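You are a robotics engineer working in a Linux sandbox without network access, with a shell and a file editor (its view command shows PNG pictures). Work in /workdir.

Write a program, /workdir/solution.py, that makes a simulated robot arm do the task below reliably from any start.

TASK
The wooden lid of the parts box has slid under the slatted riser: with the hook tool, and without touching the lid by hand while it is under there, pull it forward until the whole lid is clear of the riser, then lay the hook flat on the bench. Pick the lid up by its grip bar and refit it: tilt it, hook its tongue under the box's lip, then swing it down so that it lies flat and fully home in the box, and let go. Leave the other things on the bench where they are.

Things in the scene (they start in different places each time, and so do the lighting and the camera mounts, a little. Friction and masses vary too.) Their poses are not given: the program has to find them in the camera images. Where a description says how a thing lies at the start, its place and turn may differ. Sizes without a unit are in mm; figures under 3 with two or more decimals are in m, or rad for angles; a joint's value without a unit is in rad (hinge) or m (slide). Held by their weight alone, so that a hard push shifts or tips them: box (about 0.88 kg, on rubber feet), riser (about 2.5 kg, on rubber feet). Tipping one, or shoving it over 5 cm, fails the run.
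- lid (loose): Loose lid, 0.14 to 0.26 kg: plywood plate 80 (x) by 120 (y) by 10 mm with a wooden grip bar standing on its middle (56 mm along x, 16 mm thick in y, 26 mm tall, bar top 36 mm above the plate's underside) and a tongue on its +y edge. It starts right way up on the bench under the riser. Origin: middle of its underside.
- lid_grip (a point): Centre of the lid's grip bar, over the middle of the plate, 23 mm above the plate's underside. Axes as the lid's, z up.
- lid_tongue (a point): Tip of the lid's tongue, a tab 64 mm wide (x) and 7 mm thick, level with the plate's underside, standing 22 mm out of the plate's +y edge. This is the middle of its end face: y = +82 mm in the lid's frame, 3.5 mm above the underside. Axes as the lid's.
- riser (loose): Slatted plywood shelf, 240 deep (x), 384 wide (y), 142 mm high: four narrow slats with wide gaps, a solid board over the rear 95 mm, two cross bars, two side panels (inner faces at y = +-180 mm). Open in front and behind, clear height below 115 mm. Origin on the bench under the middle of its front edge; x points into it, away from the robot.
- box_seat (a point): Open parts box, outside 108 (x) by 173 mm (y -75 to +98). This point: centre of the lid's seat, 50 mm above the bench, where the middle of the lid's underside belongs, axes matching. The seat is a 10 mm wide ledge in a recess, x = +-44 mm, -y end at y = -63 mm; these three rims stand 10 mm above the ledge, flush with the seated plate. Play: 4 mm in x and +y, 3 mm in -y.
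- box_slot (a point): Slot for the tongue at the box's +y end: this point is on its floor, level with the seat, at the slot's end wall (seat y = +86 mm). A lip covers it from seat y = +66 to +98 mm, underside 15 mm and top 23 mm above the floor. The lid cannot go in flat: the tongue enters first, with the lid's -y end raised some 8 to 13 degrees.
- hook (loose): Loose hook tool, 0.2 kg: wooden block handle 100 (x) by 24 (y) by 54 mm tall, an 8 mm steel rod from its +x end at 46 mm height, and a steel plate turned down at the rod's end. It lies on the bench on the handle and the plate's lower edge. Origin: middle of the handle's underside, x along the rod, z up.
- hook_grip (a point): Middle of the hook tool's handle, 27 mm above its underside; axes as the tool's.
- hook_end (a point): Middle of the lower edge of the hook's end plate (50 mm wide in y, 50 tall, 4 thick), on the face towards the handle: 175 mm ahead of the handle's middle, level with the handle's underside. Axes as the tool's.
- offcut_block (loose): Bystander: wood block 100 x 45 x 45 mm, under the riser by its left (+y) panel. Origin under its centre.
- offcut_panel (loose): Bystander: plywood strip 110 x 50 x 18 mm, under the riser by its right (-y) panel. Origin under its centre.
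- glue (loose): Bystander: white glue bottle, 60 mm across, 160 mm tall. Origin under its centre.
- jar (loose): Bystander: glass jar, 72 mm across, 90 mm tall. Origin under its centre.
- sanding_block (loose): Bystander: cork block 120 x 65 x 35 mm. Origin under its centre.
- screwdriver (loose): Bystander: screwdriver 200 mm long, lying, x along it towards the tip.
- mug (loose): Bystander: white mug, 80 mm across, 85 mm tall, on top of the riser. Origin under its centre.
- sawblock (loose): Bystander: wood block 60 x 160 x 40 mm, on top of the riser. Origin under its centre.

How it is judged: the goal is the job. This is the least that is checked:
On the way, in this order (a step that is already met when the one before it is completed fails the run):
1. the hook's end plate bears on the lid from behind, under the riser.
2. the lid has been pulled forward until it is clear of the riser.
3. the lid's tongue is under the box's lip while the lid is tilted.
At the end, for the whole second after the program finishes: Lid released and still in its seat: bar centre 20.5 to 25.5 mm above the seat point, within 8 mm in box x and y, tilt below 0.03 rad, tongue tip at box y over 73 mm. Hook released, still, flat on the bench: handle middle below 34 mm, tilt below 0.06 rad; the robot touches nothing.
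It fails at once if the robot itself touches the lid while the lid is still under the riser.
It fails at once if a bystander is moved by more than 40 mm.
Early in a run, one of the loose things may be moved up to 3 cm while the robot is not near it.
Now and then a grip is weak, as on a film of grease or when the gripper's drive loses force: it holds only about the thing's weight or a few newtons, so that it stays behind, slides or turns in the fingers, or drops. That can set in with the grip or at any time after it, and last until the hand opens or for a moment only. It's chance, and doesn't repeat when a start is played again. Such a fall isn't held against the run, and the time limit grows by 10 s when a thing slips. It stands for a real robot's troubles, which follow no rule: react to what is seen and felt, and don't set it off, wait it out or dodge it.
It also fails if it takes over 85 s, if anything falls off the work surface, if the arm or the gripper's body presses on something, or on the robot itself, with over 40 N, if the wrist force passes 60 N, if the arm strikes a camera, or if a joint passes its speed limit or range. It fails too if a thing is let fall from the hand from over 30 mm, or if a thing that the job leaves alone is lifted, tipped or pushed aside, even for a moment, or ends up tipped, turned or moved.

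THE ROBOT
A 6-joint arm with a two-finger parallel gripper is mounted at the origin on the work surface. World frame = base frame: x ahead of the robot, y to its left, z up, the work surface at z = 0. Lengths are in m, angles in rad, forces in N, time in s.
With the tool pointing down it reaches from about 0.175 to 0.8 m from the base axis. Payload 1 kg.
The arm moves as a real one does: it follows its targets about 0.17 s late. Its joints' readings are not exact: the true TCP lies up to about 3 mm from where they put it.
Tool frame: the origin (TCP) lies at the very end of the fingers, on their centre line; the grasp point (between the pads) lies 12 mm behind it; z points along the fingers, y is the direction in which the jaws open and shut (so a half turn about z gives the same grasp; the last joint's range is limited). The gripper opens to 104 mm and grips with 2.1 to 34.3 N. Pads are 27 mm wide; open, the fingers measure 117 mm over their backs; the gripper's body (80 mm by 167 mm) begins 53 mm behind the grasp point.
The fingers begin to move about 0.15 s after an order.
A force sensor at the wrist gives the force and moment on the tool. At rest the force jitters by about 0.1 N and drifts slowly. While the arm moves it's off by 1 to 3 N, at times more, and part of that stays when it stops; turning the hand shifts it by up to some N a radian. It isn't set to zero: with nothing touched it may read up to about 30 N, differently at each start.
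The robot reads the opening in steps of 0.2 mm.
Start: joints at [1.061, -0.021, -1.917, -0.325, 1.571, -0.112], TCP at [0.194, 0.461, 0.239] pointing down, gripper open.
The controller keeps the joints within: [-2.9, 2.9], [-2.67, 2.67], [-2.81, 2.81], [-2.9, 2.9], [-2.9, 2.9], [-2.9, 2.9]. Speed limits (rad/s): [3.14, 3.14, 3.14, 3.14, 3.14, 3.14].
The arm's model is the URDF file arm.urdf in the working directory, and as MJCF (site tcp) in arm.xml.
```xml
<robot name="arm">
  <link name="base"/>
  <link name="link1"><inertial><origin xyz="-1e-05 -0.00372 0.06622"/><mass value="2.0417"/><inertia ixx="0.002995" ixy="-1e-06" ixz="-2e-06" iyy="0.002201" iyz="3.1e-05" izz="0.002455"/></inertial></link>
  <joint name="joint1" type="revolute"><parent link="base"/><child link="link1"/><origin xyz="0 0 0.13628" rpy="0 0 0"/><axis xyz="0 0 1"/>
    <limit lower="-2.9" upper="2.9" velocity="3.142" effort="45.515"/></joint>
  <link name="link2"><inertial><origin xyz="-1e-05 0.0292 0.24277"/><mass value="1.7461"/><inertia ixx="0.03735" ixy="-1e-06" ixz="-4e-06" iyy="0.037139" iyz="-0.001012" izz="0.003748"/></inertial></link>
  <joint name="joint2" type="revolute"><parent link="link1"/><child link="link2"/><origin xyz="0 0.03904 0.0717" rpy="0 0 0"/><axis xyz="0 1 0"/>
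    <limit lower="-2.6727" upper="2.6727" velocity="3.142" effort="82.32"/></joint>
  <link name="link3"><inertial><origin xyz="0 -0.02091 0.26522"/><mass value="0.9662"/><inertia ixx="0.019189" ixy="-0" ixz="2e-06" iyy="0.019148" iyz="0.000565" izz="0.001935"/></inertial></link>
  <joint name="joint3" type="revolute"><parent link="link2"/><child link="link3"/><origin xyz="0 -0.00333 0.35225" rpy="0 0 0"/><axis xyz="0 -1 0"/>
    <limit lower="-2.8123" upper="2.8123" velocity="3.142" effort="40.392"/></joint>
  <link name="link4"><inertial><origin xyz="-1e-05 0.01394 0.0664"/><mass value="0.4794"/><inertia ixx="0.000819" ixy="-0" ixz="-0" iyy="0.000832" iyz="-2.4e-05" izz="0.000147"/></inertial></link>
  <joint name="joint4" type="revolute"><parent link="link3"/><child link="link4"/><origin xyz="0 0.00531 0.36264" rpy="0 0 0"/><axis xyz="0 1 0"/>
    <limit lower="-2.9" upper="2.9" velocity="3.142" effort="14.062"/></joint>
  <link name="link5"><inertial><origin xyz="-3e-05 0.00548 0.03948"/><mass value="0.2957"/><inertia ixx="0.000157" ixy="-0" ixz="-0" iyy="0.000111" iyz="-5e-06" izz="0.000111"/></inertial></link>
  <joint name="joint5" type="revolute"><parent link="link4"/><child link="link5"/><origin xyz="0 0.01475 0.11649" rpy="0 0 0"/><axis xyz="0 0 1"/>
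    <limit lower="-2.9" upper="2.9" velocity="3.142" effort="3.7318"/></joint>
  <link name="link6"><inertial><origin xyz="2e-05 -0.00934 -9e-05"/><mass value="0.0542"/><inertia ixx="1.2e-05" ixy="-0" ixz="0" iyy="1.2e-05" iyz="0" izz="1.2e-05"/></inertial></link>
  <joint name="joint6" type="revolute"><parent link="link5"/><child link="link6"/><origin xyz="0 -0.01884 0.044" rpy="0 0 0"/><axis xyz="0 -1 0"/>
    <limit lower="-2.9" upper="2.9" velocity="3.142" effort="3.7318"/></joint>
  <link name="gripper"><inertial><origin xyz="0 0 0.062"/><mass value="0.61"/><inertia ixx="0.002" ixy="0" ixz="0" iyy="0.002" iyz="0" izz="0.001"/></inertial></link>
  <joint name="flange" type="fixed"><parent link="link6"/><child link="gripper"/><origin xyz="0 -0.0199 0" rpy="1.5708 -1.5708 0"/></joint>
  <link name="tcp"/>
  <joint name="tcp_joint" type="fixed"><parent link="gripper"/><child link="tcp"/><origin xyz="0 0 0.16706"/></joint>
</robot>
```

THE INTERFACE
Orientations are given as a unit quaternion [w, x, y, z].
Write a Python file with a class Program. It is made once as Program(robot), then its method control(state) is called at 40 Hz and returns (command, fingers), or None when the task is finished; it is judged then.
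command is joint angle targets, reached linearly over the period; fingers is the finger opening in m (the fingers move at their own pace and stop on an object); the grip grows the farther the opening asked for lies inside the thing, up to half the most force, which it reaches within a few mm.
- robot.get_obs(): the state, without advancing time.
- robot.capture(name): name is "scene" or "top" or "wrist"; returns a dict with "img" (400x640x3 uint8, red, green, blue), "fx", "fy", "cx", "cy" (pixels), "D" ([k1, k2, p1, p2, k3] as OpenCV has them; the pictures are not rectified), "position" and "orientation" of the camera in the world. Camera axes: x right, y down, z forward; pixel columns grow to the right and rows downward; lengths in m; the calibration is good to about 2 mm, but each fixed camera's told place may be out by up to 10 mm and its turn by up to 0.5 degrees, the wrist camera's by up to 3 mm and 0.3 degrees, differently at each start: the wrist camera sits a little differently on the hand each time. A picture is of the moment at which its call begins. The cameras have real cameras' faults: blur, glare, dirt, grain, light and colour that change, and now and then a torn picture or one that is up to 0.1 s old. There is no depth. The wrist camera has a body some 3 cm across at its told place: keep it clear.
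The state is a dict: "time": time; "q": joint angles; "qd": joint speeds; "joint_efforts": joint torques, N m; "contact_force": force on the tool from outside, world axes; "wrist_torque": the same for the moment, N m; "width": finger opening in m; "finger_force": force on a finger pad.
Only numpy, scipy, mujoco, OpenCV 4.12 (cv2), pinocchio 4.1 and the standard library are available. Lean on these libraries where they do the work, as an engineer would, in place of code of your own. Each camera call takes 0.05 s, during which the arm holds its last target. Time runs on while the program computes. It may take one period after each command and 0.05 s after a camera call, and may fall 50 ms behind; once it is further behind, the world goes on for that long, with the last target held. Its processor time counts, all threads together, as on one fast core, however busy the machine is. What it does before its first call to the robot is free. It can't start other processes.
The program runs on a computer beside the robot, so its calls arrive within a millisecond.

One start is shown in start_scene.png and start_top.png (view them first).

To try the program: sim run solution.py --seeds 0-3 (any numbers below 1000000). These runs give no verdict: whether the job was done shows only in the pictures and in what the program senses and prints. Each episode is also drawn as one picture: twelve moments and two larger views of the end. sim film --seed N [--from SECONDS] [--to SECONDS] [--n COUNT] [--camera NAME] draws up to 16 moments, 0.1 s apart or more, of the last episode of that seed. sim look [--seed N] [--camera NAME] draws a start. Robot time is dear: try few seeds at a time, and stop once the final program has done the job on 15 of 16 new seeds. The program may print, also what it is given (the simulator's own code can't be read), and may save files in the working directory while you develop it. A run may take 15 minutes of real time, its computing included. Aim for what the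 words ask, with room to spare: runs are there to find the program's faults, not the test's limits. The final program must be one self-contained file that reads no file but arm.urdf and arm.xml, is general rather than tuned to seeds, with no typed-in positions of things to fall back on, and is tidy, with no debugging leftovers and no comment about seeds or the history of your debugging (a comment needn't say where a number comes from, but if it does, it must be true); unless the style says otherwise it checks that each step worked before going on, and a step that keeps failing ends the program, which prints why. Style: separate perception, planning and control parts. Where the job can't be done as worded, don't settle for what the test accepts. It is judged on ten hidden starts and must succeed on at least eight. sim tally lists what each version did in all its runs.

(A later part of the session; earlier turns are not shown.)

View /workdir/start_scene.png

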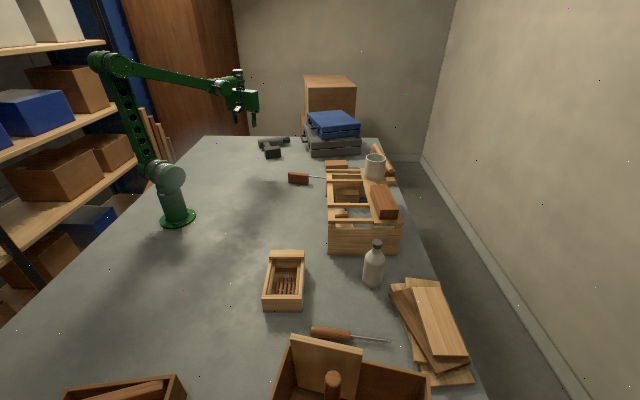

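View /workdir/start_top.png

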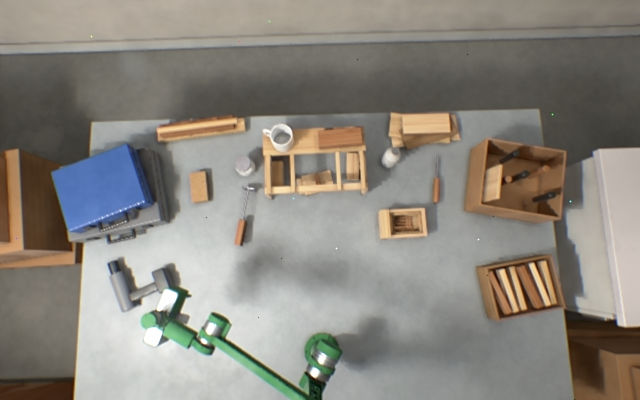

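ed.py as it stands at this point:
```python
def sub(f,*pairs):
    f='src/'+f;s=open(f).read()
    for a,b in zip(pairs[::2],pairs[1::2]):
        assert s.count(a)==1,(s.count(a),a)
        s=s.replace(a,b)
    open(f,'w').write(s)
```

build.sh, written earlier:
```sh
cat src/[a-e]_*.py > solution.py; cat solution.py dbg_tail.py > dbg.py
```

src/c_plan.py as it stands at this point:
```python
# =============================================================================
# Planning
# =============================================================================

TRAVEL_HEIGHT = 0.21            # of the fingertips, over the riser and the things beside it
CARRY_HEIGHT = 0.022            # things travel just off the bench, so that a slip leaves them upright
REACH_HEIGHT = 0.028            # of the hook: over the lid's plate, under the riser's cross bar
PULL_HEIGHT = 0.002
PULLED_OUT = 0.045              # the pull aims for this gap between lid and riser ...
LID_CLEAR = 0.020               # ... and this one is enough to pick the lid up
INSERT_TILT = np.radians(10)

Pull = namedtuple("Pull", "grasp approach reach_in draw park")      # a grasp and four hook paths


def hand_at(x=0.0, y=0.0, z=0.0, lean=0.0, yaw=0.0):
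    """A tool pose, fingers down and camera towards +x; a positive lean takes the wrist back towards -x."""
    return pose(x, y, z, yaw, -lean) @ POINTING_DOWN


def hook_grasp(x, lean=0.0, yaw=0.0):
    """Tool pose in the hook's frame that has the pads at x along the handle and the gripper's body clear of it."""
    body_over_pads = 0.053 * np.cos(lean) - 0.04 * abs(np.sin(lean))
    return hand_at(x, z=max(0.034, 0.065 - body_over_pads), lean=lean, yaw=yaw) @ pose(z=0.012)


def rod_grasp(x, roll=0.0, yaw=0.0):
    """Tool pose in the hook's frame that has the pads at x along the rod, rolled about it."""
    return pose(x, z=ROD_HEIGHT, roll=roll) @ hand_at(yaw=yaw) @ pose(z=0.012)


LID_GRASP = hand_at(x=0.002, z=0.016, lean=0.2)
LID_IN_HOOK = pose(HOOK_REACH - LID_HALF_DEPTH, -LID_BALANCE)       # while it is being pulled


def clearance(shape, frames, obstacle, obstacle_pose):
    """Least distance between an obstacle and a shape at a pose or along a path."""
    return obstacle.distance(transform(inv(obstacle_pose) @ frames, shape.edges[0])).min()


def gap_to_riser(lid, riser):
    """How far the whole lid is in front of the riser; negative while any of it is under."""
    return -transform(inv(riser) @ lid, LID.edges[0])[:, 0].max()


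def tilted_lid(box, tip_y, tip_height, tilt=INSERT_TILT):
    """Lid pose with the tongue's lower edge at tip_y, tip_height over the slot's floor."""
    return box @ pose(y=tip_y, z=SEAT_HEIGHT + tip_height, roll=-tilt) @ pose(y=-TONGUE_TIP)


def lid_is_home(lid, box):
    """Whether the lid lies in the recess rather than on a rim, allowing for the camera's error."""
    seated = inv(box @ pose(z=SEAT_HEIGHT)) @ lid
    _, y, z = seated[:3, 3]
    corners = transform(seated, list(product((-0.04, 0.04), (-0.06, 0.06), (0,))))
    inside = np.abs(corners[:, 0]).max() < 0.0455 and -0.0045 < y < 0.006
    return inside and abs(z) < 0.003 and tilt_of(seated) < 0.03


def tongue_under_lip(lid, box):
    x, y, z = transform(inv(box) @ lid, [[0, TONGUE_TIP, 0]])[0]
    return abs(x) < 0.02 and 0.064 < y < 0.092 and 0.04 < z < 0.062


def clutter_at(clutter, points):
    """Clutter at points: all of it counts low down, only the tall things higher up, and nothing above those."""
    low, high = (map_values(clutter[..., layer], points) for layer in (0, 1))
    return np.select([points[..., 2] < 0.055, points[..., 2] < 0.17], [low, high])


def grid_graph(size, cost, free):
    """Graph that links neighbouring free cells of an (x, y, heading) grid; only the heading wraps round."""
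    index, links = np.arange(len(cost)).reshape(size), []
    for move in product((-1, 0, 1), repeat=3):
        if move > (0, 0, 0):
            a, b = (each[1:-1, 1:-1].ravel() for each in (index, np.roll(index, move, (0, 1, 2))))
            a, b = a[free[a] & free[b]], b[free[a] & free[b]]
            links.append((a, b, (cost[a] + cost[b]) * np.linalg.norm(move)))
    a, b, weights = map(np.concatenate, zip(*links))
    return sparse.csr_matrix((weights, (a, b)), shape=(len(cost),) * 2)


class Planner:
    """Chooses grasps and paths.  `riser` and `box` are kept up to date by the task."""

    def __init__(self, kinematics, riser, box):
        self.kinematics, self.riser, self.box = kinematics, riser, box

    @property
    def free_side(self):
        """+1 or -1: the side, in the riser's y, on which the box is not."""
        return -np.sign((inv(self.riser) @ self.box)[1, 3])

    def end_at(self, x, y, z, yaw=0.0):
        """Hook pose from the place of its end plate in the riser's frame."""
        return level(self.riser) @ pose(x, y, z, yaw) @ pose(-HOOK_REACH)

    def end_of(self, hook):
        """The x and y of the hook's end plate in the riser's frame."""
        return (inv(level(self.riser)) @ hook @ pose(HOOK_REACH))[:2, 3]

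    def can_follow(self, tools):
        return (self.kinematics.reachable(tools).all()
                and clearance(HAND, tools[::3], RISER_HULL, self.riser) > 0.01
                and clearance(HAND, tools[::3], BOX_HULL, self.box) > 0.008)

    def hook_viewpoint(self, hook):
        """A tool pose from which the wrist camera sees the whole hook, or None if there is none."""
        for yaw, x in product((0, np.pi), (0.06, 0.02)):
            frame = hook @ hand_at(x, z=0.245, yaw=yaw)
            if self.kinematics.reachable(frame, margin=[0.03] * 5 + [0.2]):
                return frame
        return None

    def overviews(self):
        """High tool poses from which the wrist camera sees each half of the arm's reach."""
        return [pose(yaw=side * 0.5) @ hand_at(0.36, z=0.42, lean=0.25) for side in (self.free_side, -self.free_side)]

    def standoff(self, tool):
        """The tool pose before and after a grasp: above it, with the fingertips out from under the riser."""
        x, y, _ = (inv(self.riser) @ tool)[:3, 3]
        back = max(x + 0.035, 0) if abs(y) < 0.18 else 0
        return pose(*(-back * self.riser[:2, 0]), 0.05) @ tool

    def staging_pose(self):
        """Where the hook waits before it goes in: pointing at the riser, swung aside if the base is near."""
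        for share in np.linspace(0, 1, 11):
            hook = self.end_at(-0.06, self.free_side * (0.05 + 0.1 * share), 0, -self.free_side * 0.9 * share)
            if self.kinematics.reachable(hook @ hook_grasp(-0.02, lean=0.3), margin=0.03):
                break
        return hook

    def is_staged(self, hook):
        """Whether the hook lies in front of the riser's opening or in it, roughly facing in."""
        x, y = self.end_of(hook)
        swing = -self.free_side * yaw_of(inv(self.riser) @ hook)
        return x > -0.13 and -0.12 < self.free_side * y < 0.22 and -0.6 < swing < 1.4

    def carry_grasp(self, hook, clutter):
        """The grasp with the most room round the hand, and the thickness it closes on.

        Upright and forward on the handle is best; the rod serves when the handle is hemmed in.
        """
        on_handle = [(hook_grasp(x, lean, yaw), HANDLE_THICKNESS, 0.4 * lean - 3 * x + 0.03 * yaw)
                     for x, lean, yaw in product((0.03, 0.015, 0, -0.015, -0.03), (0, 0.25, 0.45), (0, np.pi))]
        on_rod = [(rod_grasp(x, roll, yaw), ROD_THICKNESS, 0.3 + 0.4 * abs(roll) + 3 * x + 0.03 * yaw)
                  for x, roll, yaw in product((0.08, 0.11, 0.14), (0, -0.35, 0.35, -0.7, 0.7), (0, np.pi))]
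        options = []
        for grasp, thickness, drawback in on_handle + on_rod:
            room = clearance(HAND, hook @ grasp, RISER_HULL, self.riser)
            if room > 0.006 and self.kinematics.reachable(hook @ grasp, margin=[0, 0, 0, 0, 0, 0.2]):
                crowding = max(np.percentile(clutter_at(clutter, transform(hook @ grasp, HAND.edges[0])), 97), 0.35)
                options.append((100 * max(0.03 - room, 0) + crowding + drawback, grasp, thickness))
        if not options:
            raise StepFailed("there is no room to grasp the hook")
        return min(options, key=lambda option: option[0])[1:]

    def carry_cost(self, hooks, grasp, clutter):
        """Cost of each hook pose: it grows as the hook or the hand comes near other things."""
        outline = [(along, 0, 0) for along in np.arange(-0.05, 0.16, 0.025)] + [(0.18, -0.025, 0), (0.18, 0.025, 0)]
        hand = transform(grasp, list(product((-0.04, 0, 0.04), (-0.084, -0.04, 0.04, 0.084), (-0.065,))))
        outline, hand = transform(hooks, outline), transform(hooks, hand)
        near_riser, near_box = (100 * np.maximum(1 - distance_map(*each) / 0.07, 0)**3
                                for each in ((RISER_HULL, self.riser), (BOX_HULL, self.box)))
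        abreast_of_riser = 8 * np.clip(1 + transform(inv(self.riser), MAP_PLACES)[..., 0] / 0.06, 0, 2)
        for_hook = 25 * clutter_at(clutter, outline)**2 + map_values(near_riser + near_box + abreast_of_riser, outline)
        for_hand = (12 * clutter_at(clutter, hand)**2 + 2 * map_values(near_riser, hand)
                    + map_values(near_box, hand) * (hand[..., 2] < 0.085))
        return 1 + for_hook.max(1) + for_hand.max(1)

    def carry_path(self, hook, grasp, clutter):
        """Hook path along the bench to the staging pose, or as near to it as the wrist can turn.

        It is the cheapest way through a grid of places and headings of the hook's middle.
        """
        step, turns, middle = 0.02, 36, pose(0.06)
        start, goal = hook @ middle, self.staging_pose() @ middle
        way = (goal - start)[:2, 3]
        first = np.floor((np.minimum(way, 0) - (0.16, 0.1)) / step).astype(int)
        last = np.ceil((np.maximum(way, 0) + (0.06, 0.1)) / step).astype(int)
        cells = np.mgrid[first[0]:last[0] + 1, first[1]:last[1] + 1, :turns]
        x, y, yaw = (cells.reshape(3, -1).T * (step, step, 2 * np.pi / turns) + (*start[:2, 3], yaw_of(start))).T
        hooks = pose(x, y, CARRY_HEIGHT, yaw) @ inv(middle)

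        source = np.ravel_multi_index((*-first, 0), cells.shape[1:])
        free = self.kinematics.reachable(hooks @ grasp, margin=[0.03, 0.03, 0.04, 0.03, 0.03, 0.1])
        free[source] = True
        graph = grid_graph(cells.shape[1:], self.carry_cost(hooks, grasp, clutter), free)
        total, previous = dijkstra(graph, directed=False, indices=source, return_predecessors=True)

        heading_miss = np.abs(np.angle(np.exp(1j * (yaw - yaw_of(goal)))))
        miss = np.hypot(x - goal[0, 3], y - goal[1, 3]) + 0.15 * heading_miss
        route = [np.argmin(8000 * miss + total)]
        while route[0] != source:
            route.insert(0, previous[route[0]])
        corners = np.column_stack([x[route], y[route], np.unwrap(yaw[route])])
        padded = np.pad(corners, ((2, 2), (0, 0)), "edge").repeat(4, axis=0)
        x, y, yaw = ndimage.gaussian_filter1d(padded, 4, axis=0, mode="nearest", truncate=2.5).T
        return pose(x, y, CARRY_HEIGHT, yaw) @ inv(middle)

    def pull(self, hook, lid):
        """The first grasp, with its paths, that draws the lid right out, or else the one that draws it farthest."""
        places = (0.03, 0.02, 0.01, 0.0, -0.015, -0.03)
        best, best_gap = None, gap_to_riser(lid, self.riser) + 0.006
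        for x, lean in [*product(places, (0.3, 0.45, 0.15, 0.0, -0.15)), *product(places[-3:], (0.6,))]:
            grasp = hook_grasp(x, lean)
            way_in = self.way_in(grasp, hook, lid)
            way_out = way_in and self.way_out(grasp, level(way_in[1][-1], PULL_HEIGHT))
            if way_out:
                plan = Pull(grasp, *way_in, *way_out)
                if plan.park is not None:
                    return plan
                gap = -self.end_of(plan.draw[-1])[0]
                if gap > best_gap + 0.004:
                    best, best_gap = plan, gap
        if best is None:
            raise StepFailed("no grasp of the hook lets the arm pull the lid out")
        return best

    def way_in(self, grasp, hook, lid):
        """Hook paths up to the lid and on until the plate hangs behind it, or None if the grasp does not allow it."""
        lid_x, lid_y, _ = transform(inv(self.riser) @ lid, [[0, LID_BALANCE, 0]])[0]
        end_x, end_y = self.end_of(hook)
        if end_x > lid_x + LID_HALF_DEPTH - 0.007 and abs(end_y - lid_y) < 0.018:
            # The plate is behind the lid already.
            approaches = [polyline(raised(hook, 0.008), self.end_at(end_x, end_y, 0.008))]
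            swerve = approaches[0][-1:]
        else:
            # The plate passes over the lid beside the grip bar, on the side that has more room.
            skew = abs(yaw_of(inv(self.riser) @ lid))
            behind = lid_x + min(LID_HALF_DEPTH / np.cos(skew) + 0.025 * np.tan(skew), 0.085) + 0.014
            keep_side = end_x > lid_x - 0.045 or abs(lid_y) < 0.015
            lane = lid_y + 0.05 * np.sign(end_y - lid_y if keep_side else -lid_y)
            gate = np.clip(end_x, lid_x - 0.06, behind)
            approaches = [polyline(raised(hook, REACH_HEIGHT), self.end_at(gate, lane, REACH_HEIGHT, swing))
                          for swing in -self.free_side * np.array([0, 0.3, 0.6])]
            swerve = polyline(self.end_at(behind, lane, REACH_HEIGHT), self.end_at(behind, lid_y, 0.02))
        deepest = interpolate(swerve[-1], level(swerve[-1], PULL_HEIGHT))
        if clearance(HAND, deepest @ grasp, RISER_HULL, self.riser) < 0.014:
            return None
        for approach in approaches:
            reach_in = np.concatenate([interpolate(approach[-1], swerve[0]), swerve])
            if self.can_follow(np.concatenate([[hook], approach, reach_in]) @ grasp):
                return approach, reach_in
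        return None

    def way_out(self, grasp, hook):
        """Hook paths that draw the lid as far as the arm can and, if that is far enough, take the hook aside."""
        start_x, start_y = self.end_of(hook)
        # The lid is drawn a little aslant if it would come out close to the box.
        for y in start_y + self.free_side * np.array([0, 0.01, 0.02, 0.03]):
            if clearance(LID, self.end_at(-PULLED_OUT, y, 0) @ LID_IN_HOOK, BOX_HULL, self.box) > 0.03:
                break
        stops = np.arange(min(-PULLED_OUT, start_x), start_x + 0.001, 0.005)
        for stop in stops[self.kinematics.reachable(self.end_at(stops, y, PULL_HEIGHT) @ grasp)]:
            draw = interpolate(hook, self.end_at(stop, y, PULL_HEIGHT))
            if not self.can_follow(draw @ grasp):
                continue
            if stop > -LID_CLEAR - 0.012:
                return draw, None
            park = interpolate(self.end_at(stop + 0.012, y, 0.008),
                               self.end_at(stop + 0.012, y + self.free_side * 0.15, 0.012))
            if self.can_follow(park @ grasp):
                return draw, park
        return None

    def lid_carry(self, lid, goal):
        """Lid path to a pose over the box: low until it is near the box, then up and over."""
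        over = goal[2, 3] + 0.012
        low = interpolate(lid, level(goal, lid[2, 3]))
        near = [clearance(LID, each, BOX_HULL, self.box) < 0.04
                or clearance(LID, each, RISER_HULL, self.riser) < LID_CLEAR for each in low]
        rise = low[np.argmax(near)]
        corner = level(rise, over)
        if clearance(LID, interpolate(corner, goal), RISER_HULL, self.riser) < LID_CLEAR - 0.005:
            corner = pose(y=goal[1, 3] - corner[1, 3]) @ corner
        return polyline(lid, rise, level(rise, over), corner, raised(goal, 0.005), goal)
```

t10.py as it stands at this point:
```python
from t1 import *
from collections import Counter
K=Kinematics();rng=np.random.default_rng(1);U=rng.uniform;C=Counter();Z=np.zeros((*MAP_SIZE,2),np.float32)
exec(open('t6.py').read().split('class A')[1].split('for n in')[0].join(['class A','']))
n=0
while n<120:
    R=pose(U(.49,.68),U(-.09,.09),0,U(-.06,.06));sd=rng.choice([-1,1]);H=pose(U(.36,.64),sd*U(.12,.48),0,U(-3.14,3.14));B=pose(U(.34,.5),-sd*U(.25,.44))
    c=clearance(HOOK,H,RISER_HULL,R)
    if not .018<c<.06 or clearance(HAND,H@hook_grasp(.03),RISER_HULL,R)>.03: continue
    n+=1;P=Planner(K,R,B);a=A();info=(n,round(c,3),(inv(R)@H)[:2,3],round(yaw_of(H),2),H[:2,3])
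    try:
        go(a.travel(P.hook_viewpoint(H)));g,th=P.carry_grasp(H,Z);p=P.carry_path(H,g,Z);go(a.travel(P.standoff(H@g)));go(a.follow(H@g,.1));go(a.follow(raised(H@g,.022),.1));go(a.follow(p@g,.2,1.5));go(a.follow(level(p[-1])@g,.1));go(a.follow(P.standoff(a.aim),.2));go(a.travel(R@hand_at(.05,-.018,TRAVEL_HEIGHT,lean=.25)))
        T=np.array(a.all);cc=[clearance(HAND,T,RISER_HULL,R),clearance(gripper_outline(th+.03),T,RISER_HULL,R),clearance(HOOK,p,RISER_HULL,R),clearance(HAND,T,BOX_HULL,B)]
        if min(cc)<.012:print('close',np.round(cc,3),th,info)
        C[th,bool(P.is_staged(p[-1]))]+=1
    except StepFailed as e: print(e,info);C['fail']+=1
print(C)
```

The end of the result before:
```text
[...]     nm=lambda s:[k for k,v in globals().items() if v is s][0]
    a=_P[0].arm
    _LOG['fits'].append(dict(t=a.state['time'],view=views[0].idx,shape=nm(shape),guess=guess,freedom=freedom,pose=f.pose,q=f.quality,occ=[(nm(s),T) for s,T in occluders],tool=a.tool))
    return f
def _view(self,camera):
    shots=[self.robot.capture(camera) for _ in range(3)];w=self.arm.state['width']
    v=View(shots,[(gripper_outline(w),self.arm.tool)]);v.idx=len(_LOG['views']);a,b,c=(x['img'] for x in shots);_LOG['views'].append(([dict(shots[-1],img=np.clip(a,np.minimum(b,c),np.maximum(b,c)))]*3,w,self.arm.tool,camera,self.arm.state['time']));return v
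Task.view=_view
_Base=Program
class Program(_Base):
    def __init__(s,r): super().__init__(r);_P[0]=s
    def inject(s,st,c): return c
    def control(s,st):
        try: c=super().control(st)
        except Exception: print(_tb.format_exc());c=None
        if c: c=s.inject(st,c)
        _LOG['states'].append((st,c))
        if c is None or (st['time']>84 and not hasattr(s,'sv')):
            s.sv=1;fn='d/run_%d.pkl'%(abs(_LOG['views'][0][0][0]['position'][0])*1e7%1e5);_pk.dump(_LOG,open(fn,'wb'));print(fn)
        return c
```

```bash
cd /workdir && python - <<'E'
from ed import sub
sub('c_plan.py','''        free[source] = True
''','''        hand = transform(inv(self.riser) @ hooks[free] @ grasp, HAND.edges[0][::3])
        free[free] = RISER_HULL.distance(hand).min(1) > 0.015
        free[source] = True
''')
E
sh build.sh; time python t10.py; time python t9.py
```

```text
close [0.    0.017 0.044 0.331] 0.008 (27, np.float64(0.05), array([-0.0874,  0.1258]), np.float64(1.22), array([0.465 , 0.1413]))
close [0.004 0.025 0.036 0.269] 0.008 (83, np.float64(0.036), array([ 0.0042, -0.2414]), np.float64(-0.22), array([ 0.4887, -0.2302]))
there is no room to grasp the hook (96, np.float64(0.024), array([ 0.1151, -0.2541]), np.float64(2.91), array([ 0.6195, -0.2477]))
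Counter({(0.008, True): 60, (0.024, True): 59, 'fail': 1})
  riser [0.6586 0.0107] [659.6  -3.5  -2.2] [-0.4 -0.   0. ] q=0.87 []
d/run_33934.pkl 0.008 [0.     0.6442] 0.14 0 True 0.02 0.038 0.58
  riser [ 0.5764 -0.0545] [570.5 -71.6  -0.3] [ 1.3 -0.   0. ] q=0.80 []
d/run_5377.pkl 0.008 [ 0. -0.] 0.11 0 True 0.054 0.0 0.46
  riser [ 0.5212 -0.0173] [517.6 -10.7  -1.7] [-1.3  0.  -0. ] q=0.93 []
d/run_56113.pkl 0.024 [ 0.435 -0.   ] -0.025 0 True 0.04 0.045 0.48
d/run_59785.pkl 0.024 [ 0. -0.] 0.03 0 True 0.094 0.062 0.5
d/run_99685.pkl 0.024 [ 0. -0.] 0.03 0 True 0.09 0.064 0.51
old/run_16033.pkl 0.024 [ 0. -0.] 0.015 0 True 0.068 0.056 0.47
old/run_28923.pkl 0.024 [ 0. -0.] 0.03 0 True 0.092 0.043 0.44
  riser [0.6076 0.0119] [607.6  11.9  -0. ] [ 0.3 -0.   0. ] q=0.00 [array([0.6082, 0.0133])]
old/run_32524.pkl 0.024 [ 0. -0.] 0.03 0 True 0.121 0.055 0.45
old/run_33129.pkl 0.024 [ 0. -0.] 0.03 0 True 0.049 0.055 0.38
old/run_41284.pkl 0.024 [ 0. -0.] 0.03 0 True 0.129 0.055 0.44
old/run_47360.pkl 0.024 [ 0. -0.] 0.03 0 True 0.048 0.046 0.49
old/run_62188.pkl 0.024 [ 0. -0.] 0.03 0 True 0.081 0.049 0.49
old/run_76772.pkl 0.024 [ 0. -0.] 0.03 0 True 0.125 0.06 0.47
old/run_78950.pkl 0.024 [0. 0.] 0.03 3 True 0.1 0.058 0.5
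old/run_97871.pkl 0.024 [ 0. -0.] 0.03 0 True 0.084 0.054 0.44

real	0m24.961s
user	0m24.442s
sys	0m0.677s

real	0m19.325s
user	0m32.123s
sys	0m0.462s
```

```bash
cd /workdir && sed -i "s/if min(cc)<.012:print('close',np.round(cc,3),th,info)/if min(cc)<.012:\n            d=np.array([clearance(HAND,t,RISER_HULL,R) for t in T]);i=d.argmin();print('close',np.round(cc,3),th,info,i,len(T),(inv(R)@T[i])[:3],(inv(R)@H@g)[:3],clearance(HAND,H@g,RISER_HULL,R),clearance(HAND,p@g,RISER_HULL,R))/" t10.py; python t10.py; sed -n 1,20p t6.py; cat t9.py
```

```text
close [0.    0.017 0.044 0.331] 0.008 (27, np.float64(0.05), array([-0.0874,  0.1258]), np.float64(1.22), array([0.465 , 0.1413])) 71 99 [[ 0.972  -0.1796 -0.1513 -0.0896]
 [-0.2349 -0.7435 -0.6262  0.1205]
 [ 0.      0.6442 -0.7648  0.0451]] [[ 0.4001  0.701   0.5904 -0.0243]
 [ 0.9165 -0.306  -0.2577  0.251 ]
 [ 0.      0.6442 -0.7648  0.0368]] 0.026553733497724795 0.009463963002714626
close [0.004 0.025 0.036 0.269] 0.008 (83, np.float64(0.036), array([ 0.0042, -0.2414]), np.float64(-0.22), array([ 0.4887, -0.2302])) 90 117 [[ 0.7682  0.4896 -0.4124 -0.1265]
 [ 0.6402 -0.5876  0.4949 -0.1435]
 [-0.     -0.6442 -0.7648  0.0369]] [[ 0.9842 -0.1354  0.114   0.1138]
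 [-0.177  -0.7528  0.634  -0.2532]
 [ 0.     -0.6442 -0.7648  0.0368]] 0.0335356866681957 0.021049028458432983
there is no room to grasp the hook (96, np.float64(0.024), array([ 0.1151, -0.2541]), np.float64(2.91), array([ 0.6195, -0.2477]))
Counter({(0.008, True): 60, (0.024, True): 59, 'fail': 1})
from t1 import *
from collections import Counter
K=Kinematics();rng=np.random.default_rng(0);U=rng.uniform;C=Counter();tm=0
class A(Arm):
    def __init__(s): s.kinematics=K;s.target=np.array([0,0,-1.9,-.3,1.57,0]);s.all=[]
    def follow(s,frames,speed,turn_speed=1.2,**k):
        t=s.trajectory(np.reshape(frames,(-1,4,4)),speed,turn_speed);s.target=t[-1];s.all+=[K.forward(q) for q in t[::3]];return;yield
def go(g): list(g)
for n in range(300):
    rx=U(.465,.69);R=pose(rx,U(-.1,.1),0,U(-.07,.07));sd=rng.choice([-1,1]);lid=R@pose(U(.04,.09),U(-.035,.035),0,U(-.28,.28))
    while 1:
        B=pose(U(.34,.55),sd*U(.19,.44),0,U(-.3,.3))
        if clearance(BOX_HULL,B,RISER_HULL,R)>.02 and clearance(BOX_HULL,B,Shape([(-300,0,-100,100,0,50)]),R)>0:break
    P=Planner(K,R@pose(U(-.015,.015),U(-.02,.02)),B);H=P.staging_pose()@pose(U(-.012,.012),U(-.012,.012),0,U(-.1,.1));P.riser=R;a=A();info=(n,R[:2,3],(inv(R)@lid)[:2,3],B[:2,3])
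    try:
        go(a.travel(R@hand_at(.05,-.018,TRAVEL_HEIGHT,lean=.25)))
        for k in range(1,5):
            go(a.travel(P.hook_viewpoint(H)));t=time.time();pl=P.pull(H,lid);tm=max(tm,time.time()-t);g=pl.grasp
            go(a.travel(P.standoff(H@g)));go(a.follow(H@g,.1))
            for p in (pl.approach,pl.reach_in,pl.draw,pl.park):
from t1 import *
K=Kinematics();I=[]
for f in sorted(glob.glob('d/run_*')+glob.glob('old/run_*')):
    L=pickle.load(open(f,'rb'))
    def V(i): s,w,tool,cam,t=L['views'][i];return View(s,[(gripper_outline(w),tool)])
    top=V(0);R=find_riser(top).pose;B=find_box(top,R).pose;x=[x for x in L['fits'] if x['shape']=='HOOK' and x['q']>.45][0];H=level(x['pose']);v=V(x['view']);t=time.time()
    if clearance(HOOK,H,RISER_HULL,R)<.1:
        r=locate(v,RISER,[R],turn=.06);print('  riser',R[:2,3],desc(r),[y['pose'][:2,3] for y in L['fits'] if y['shape']=='RISER' and y['view']>2][:1])
        if r.quality>.6:R=r.pose
    P=Planner(K,R,B);c=close_clutter(v,H);cl=wide_clutter(top,H);g,th=P.carry_grasp(H,.8*(c+cl));path=P.carry_path(H,g,.8*(c+cl));print(f,th,g[:2,2],g[0,3].round(3),round(yaw_of(g)),P.is_staged(path[-1]),round(clearance(HAND,path@g,RISER_HULL,R),3),round(clearance(HOOK,path,RISER_HULL,R),3),round(time.time()-t,2))
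    im=v.from_above(np.pad(v.image[1:-1,1:-1],((1,1),(1,1),(0,0)),constant_values=90),.02)[...,::-1].copy();im[...,2]+=150*c[...,1];im[...,1]+=90*cl[...,1];im=cv2.resize(im.clip(0,255).astype(np.uint8),None,fx=2,fy=2)
    for T,pts,col in [(T,[[-.05,0,0],[.177,0,0],[.177,.025,0],[.177,-.025,0]],(255,0,0)) for T in path[::6]]+[(H@g,[[-.04,-.084,-.065],[.04,-.084,-.065],[.04,.084,-.065],[-.04,.084,-.065],[-.04,-.084,-.065]],(255,255,255))]:
        p=((transform(T,pts)[:,:2]-MAP_ORIGIN)/MAP_CELL)[:,::-1]*2;cv2.polylines(im,[(p*16).astype(np.int32)],False,col,1,cv2.LINE_AA,4)
    im=im[::-1,::-1][80:420];I.append(im[:,:400] if H[1,3]>0 else im[:,300:])
while len(I)%5:I.append(I[0]*0)
cv2.imwrite('m.png',np.vstack([np.hstack(I[k:k+5]) for k in range(0,len(I),5)]))
```

```bash
cd /workdir && grep -n "free\[" src/c_plan.py && python - <<'E'
from ed import sub
sub('c_plan.py','''        hand = transform(inv(self.riser) @ hooks[free] @ grasp, HAND.edges[0][::3])
        free[free] = RISER_HULL.distance(hand).min(1) > 0.015
''','''        hand = transform(inv(self.riser) @ hooks[free] @ grasp, HAND.edges[0][::3])
        least_room = min(0.035, clearance(HAND, hook @ grasp, RISER_HULL, self.riser))
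        free[free] = RISER_HULL.distance(hand).min(1) > least_room
''')
E
sh build.sh; python t10.py; python t9.py
```

```text
77:            a, b = a[free[a] & free[b]], b[free[a] & free[b]]
188:        free[free] = RISER_HULL.distance(hand).min(1) > 0.015
189:        free[source] = True
close [0.005 0.017 0.046 0.331] 0.008 (27, np.float64(0.05), array([-0.0874,  0.1258]), np.float64(1.22), array([0.465 , 0.1413])) 74 97 [[ 0.998  -0.0478 -0.0403 -0.0874]
 [-0.0625 -0.7634 -0.643   0.1141]
 [ 0.      0.6442 -0.7648  0.0387]] [[ 0.4001  0.701   0.5904 -0.0243]
 [ 0.9165 -0.306  -0.2577  0.251 ]
 [ 0.      0.6442 -0.7648  0.0368]] 0.026553733497724795 0.012759114275818639
close [0.003 0.025 0.036 0.269] 0.008 (83, np.float64(0.036), array([ 0.0042, -0.2414]), np.float64(-0.22), array([ 0.4887, -0.2302])) 90 118 [[ 0.7682  0.4896 -0.4124 -0.1257]
 [ 0.6402 -0.5876  0.4949 -0.1635]
 [-0.     -0.6442 -0.7648  0.0369]] [[ 0.9842 -0.1354  0.114   0.1138]
 [-0.177  -0.7528  0.634  -0.2532]
 [ 0.     -0.6442 -0.7648  0.0368]] 0.0335356866681957 0.020515908161828602
there is no room to grasp the hook (96, np.float64(0.024), array([ 0.1151, -0.2541]), np.float64(2.91), array([ 0.6195, -0.2477]))
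Counter({(0.008, True): 60, (0.024, True): 59, 'fail': 1})
  riser [0.6586 0.0107] [659.6  -3.5  -2.2] [-0.4 -0.   0. ] q=0.87 []
d/run_33934.pkl 0.008 [0.     0.6442] 0.14 0 True 0.02 0.038 0.61
  riser [ 0.5764 -0.0545] [570.5 -71.6  -0.3] [ 1.3 -0.   0. ] q=0.80 []
d/run_5377.pkl 0.008 [ 0. -0.] 0.11 0 True 0.054 0.0 0.53
  riser [ 0.5212 -0.0173] [517.6 -10.7  -1.7] [-1.3  0.  -0. ] q=0.93 []
d/run_56113.pkl 0.024 [ 0.435 -0.   ] -0.025 0 True 0.04 0.045 0.53
d/run_59785.pkl 0.024 [ 0. -0.] 0.03 0 True 0.094 0.062 0.61
d/run_99685.pkl 0.024 [ 0. -0.] 0.03 0 True 0.09 0.064 0.57
old/run_16033.pkl 0.024 [ 0. -0.] 0.015 0 True 0.068 0.056 0.53
old/run_28923.pkl 0.024 [ 0. -0.] 0.03 0 True 0.092 0.043 0.4
  riser [0.6076 0.0119] [607.6  11.9  -0. ] [ 0.3 -0.   0. ] q=0.00 [array([0.6082, 0.0133])]
old/run_32524.pkl 0.024 [ 0. -0.] 0.03 0 True 0.121 0.055 0.55
old/run_33129.pkl 0.024 [ 0. -0.] 0.03 0 True 0.049 0.055 0.43
old/run_41284.pkl 0.024 [ 0. -0.] 0.03 0 True 0.129 0.055 0.58
old/run_47360.pkl 0.024 [ 0. -0.] 0.03 0 True 0.048 0.046 0.48
old/run_62188.pkl 0.024 [ 0. -0.] 0.03 0 True 0.081 0.049 0.51
old/run_76772.pkl 0.024 [ 0. -0.] 0.03 0 True 0.125 0.06 0.63
old/run_78950.pkl 0.024 [0. 0.] 0.03 3 True 0.1 0.058 0.45
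old/run_97871.pkl 0.024 [ 0. -0.] 0.03 0 True 0.084 0.054 0.51
```

```bash
cd /workdir && python - <<'E'
from ed import sub
sub('c_plan.py','''        hand = transform(inv(self.riser) @ hooks[free] @ grasp, HAND.edges[0][::3])
''','''        hand = [point for low, high in zip(HAND.low, HAND.high) for point in product(*np.linspace(low, high, 3).T)]
        hand = transform(inv(self.riser) @ hooks[free] @ grasp, hand)
''')
E
sh build.sh; python t10.py; python t9.py
```

```text
there is no room to grasp the hook (96, np.float64(0.024), array([ 0.1151, -0.2541]), np.float64(2.91), array([ 0.6195, -0.2477]))
Counter({(0.008, True): 60, (0.024, True): 59, 'fail': 1})
  riser [0.6586 0.0107] [659.6  -3.5  -2.2] [-0.4 -0.   0. ] q=0.87 []
d/run_33934.pkl 0.008 [0.     0.6442] 0.14 0 True 0.033 0.038 0.71
  riser [ 0.5764 -0.0545] [570.5 -71.6  -0.3] [ 1.3 -0.   0. ] q=0.80 []
d/run_5377.pkl 0.008 [ 0. -0.] 0.11 0 True 0.054 0.0 0.5
  riser [ 0.5212 -0.0173] [517.6 -10.7  -1.7] [-1.3  0.  -0. ] q=0.93 []
d/run_56113.pkl 0.024 [ 0.435 -0.   ] -0.025 0 True 0.04 0.045 0.59
d/run_59785.pkl 0.024 [ 0. -0.] 0.03 0 True 0.094 0.062 0.54
d/run_99685.pkl 0.024 [ 0. -0.] 0.03 0 True 0.09 0.064 0.65
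old/run_16033.pkl 0.024 [ 0. -0.] 0.015 0 True 0.068 0.056 0.63
old/run_28923.pkl 0.024 [ 0. -0.] 0.03 0 True 0.092 0.043 0.51
  riser [0.6076 0.0119] [607.6  11.9  -0. ] [ 0.3 -0.   0. ] q=0.00 [array([0.6082, 0.0133])]
old/run_32524.pkl 0.024 [ 0. -0.] 0.03 0 True 0.121 0.055 0.58
old/run_33129.pkl 0.024 [ 0. -0.] 0.03 0 True 0.049 0.055 0.47
old/run_41284.pkl 0.024 [ 0. -0.] 0.03 0 True 0.129 0.055 0.55
old/run_47360.pkl 0.024 [ 0. -0.] 0.03 0 True 0.048 0.046 0.53
old/run_62188.pkl 0.024 [ 0. -0.] 0.03 0 True 0.081 0.049 0.62
old/run_76772.pkl 0.024 [ 0. -0.] 0.03 0 True 0.125 0.06 0.66
old/run_78950.pkl 0.024 [0. 0.] 0.03 3 True 0.1 0.058 0.52
old/run_97871.pkl 0.024 [ 0. -0.] 0.03 0 True 0.084 0.054 0.59
```

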